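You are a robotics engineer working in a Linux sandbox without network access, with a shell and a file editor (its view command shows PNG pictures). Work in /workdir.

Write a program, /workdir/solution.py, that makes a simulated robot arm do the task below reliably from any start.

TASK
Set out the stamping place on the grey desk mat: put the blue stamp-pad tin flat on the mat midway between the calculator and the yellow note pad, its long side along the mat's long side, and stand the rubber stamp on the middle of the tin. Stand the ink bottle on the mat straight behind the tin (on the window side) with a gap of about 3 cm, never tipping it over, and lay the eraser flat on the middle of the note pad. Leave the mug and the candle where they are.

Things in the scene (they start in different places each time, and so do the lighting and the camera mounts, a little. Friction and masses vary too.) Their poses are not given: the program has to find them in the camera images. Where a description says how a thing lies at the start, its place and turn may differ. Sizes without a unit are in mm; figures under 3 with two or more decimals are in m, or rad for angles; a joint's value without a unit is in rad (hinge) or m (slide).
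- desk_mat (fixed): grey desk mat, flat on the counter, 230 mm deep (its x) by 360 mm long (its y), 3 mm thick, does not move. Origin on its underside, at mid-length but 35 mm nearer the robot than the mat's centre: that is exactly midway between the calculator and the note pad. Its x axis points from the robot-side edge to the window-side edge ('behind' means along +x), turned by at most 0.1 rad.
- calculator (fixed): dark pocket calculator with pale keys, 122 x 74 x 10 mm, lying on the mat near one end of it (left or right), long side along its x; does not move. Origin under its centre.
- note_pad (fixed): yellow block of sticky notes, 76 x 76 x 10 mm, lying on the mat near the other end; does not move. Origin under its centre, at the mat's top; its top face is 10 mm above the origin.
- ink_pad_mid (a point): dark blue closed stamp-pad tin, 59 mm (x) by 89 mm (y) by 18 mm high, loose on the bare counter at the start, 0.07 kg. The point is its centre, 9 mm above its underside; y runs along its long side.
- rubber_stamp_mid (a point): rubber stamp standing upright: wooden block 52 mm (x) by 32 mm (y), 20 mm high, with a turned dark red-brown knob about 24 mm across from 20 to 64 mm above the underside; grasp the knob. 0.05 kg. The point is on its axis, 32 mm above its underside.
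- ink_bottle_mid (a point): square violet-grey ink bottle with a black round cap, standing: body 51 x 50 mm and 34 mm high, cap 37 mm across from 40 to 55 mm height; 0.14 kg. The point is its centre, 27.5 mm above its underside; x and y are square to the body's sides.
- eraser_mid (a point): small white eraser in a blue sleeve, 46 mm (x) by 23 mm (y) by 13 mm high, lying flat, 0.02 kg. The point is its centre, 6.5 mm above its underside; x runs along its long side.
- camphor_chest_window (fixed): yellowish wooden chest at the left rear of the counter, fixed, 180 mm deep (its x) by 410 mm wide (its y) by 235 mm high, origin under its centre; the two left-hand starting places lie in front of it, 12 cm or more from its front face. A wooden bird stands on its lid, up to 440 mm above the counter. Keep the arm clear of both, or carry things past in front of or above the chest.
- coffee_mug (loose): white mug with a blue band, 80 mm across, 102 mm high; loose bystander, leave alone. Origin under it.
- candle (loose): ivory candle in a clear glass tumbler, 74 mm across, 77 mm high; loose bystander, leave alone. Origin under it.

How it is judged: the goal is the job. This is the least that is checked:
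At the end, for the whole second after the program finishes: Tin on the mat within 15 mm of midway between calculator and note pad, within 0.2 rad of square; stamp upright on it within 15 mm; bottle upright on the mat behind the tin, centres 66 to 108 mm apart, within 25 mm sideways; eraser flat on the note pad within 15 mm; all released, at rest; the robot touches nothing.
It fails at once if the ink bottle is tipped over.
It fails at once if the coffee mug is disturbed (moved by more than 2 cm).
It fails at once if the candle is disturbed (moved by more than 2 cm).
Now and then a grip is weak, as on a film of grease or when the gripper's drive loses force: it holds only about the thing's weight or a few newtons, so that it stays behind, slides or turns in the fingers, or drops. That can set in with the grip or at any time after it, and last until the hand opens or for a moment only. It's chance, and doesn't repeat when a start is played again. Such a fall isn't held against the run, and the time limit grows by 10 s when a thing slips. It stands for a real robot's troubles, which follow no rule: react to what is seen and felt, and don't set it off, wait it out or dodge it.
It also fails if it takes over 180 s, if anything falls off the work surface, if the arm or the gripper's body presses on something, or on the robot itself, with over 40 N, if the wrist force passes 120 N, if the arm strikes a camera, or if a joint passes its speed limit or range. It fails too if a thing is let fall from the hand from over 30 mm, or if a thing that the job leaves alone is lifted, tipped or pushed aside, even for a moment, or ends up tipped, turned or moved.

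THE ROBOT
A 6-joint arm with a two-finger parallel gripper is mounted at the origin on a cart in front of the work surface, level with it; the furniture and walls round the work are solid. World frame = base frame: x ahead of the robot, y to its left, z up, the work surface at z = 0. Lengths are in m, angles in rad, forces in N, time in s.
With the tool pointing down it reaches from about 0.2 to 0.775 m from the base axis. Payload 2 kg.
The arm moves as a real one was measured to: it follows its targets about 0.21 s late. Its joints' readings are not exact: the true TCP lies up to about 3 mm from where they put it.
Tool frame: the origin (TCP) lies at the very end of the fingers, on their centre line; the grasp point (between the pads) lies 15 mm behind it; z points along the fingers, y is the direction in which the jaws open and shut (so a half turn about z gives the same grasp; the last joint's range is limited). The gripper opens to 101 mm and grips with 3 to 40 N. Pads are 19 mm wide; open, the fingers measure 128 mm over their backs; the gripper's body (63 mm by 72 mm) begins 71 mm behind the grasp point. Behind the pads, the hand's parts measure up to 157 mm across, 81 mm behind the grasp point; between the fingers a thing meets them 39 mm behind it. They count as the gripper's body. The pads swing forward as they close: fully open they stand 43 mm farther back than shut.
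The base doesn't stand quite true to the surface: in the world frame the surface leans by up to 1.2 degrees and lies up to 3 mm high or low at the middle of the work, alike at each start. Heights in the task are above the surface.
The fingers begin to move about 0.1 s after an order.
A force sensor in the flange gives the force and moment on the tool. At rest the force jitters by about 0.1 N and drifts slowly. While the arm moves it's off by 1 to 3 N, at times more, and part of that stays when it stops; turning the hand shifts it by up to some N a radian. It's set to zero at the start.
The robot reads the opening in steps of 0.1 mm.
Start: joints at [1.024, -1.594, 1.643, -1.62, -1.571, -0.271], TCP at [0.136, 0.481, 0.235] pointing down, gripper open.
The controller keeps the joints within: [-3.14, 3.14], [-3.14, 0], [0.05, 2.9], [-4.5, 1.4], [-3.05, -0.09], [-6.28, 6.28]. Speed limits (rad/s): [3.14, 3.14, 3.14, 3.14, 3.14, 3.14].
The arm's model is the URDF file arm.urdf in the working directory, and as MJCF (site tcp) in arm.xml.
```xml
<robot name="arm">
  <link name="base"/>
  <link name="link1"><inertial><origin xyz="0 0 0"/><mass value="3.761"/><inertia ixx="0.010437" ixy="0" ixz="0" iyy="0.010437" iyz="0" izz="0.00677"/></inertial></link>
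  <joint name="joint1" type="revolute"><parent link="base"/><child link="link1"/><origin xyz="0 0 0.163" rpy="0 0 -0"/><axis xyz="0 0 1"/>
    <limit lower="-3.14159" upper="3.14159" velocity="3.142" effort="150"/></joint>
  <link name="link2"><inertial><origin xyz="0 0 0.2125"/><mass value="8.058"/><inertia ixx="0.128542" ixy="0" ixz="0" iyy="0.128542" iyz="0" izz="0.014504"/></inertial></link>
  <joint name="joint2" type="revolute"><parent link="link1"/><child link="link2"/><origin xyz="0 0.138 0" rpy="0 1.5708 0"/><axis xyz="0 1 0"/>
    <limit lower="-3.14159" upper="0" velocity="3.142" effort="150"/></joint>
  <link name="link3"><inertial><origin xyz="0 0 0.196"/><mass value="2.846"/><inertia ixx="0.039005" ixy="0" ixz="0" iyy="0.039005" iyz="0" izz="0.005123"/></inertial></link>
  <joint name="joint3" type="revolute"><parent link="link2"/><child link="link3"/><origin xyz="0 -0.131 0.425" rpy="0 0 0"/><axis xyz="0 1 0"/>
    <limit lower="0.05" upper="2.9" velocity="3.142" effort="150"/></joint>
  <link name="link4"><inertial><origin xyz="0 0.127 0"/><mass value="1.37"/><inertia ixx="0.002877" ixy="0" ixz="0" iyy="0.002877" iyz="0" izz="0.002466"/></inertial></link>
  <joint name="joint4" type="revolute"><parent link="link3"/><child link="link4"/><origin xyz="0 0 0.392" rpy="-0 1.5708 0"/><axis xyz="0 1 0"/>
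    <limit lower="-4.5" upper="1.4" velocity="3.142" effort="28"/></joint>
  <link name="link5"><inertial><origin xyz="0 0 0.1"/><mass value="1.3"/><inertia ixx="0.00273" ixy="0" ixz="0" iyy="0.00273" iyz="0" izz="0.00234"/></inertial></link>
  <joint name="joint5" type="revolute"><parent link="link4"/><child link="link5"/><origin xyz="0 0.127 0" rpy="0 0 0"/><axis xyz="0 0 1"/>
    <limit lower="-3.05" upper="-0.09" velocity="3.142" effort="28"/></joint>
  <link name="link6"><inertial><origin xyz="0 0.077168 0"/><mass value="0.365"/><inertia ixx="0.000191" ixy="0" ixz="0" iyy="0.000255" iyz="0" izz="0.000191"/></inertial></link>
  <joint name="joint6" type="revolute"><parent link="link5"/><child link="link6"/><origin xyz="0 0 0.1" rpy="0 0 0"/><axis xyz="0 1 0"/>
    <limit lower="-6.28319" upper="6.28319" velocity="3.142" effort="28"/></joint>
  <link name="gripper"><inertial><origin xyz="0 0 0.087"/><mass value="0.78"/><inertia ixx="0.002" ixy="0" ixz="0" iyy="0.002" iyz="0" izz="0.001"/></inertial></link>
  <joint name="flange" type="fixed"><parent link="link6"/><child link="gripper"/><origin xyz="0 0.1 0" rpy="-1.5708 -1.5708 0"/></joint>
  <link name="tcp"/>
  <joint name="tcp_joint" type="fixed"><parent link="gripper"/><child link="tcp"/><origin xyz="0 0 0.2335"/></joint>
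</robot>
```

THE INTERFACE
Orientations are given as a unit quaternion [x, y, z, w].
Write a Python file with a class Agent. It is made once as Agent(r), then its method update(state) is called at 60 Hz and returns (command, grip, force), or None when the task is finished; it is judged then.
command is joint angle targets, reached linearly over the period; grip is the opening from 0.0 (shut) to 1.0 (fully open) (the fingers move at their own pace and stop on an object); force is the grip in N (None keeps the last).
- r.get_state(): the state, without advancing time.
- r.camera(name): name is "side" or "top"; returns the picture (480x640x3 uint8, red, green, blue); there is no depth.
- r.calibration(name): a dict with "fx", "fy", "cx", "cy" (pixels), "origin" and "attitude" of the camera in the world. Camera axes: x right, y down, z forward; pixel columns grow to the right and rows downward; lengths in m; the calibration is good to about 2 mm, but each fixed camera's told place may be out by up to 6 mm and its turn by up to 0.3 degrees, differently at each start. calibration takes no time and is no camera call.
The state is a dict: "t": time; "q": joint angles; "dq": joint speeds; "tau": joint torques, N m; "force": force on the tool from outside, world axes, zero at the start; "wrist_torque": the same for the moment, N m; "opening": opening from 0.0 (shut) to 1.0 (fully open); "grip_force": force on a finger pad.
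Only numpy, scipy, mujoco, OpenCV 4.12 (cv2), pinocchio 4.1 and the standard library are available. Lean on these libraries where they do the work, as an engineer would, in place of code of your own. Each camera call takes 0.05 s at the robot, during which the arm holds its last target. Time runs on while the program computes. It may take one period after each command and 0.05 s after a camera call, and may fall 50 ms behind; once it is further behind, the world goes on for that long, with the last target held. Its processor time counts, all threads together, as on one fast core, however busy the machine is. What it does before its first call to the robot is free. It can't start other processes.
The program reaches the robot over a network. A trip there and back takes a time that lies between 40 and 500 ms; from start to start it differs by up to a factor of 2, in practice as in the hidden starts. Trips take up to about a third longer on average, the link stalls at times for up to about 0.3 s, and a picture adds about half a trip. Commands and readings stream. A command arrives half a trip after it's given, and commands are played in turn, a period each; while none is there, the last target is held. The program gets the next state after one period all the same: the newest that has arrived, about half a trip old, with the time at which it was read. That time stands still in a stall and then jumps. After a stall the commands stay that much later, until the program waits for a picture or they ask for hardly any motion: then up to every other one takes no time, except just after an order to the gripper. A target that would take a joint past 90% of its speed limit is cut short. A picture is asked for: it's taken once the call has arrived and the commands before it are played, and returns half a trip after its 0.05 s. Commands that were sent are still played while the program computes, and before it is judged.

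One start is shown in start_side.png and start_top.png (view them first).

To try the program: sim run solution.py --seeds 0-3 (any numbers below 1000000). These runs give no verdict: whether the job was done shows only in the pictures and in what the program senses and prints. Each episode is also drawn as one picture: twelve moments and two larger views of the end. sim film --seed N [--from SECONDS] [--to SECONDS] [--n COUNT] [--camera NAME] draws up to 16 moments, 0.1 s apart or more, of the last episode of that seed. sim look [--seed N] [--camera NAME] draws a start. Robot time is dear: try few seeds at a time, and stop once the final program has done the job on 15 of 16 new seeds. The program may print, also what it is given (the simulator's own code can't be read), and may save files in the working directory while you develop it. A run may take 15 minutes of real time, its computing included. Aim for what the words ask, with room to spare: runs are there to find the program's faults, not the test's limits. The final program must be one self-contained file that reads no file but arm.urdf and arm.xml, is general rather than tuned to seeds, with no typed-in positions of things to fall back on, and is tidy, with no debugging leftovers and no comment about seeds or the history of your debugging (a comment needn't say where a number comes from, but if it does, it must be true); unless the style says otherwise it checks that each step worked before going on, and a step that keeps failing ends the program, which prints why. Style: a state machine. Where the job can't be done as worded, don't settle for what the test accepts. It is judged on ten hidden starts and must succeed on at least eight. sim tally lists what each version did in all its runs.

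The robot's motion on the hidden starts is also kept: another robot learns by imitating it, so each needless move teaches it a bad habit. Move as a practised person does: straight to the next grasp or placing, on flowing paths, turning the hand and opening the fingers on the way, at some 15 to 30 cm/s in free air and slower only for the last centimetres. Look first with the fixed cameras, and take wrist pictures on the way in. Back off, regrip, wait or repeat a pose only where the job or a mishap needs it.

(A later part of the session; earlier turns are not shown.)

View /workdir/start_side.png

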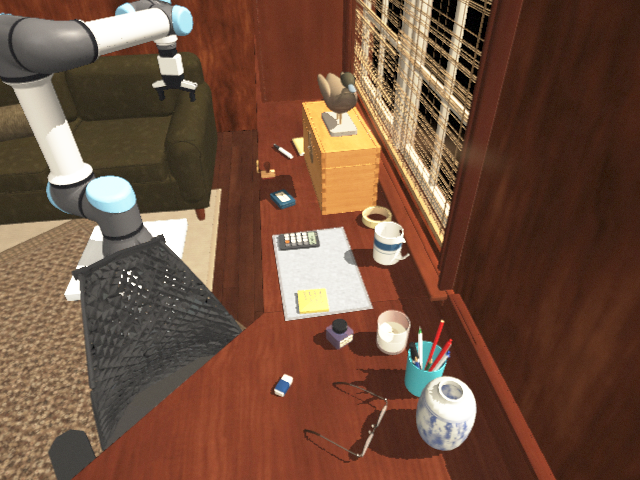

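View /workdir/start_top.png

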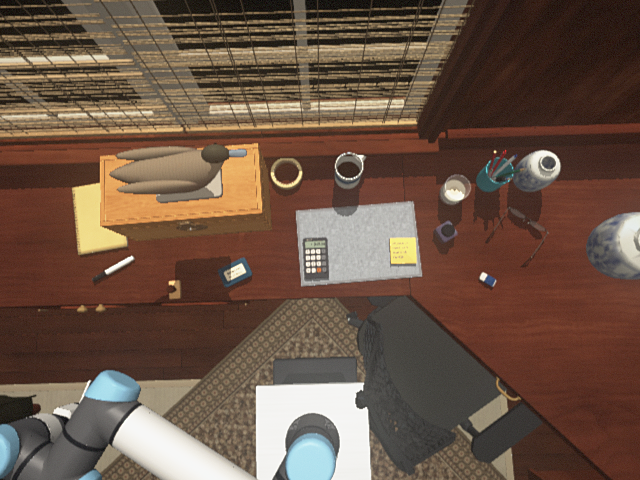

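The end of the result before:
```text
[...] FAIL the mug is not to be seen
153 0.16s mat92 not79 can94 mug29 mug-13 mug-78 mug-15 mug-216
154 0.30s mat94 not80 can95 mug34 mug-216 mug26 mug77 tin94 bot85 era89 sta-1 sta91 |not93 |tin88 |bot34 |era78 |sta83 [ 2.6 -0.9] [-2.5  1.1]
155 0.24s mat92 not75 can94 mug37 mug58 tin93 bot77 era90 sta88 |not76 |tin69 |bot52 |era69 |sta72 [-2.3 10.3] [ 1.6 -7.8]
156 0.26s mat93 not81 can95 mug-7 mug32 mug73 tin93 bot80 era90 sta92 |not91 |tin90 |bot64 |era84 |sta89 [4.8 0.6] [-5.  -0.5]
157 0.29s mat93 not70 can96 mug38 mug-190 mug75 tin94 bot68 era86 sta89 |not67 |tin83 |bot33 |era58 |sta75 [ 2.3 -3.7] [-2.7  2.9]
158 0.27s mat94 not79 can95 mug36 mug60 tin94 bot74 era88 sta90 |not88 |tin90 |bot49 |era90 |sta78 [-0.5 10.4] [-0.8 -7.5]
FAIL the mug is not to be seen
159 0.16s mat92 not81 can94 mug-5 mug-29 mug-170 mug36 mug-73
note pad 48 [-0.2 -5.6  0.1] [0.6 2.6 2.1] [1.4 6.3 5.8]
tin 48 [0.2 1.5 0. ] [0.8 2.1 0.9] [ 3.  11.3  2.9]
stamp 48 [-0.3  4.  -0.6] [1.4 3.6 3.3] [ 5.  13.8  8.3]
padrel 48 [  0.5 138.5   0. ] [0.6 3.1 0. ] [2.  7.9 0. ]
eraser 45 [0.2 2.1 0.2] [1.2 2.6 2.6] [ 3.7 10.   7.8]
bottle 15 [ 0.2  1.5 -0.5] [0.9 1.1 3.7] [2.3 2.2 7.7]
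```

View /workdir/pics/a.png

View /workdir/pics/c.png

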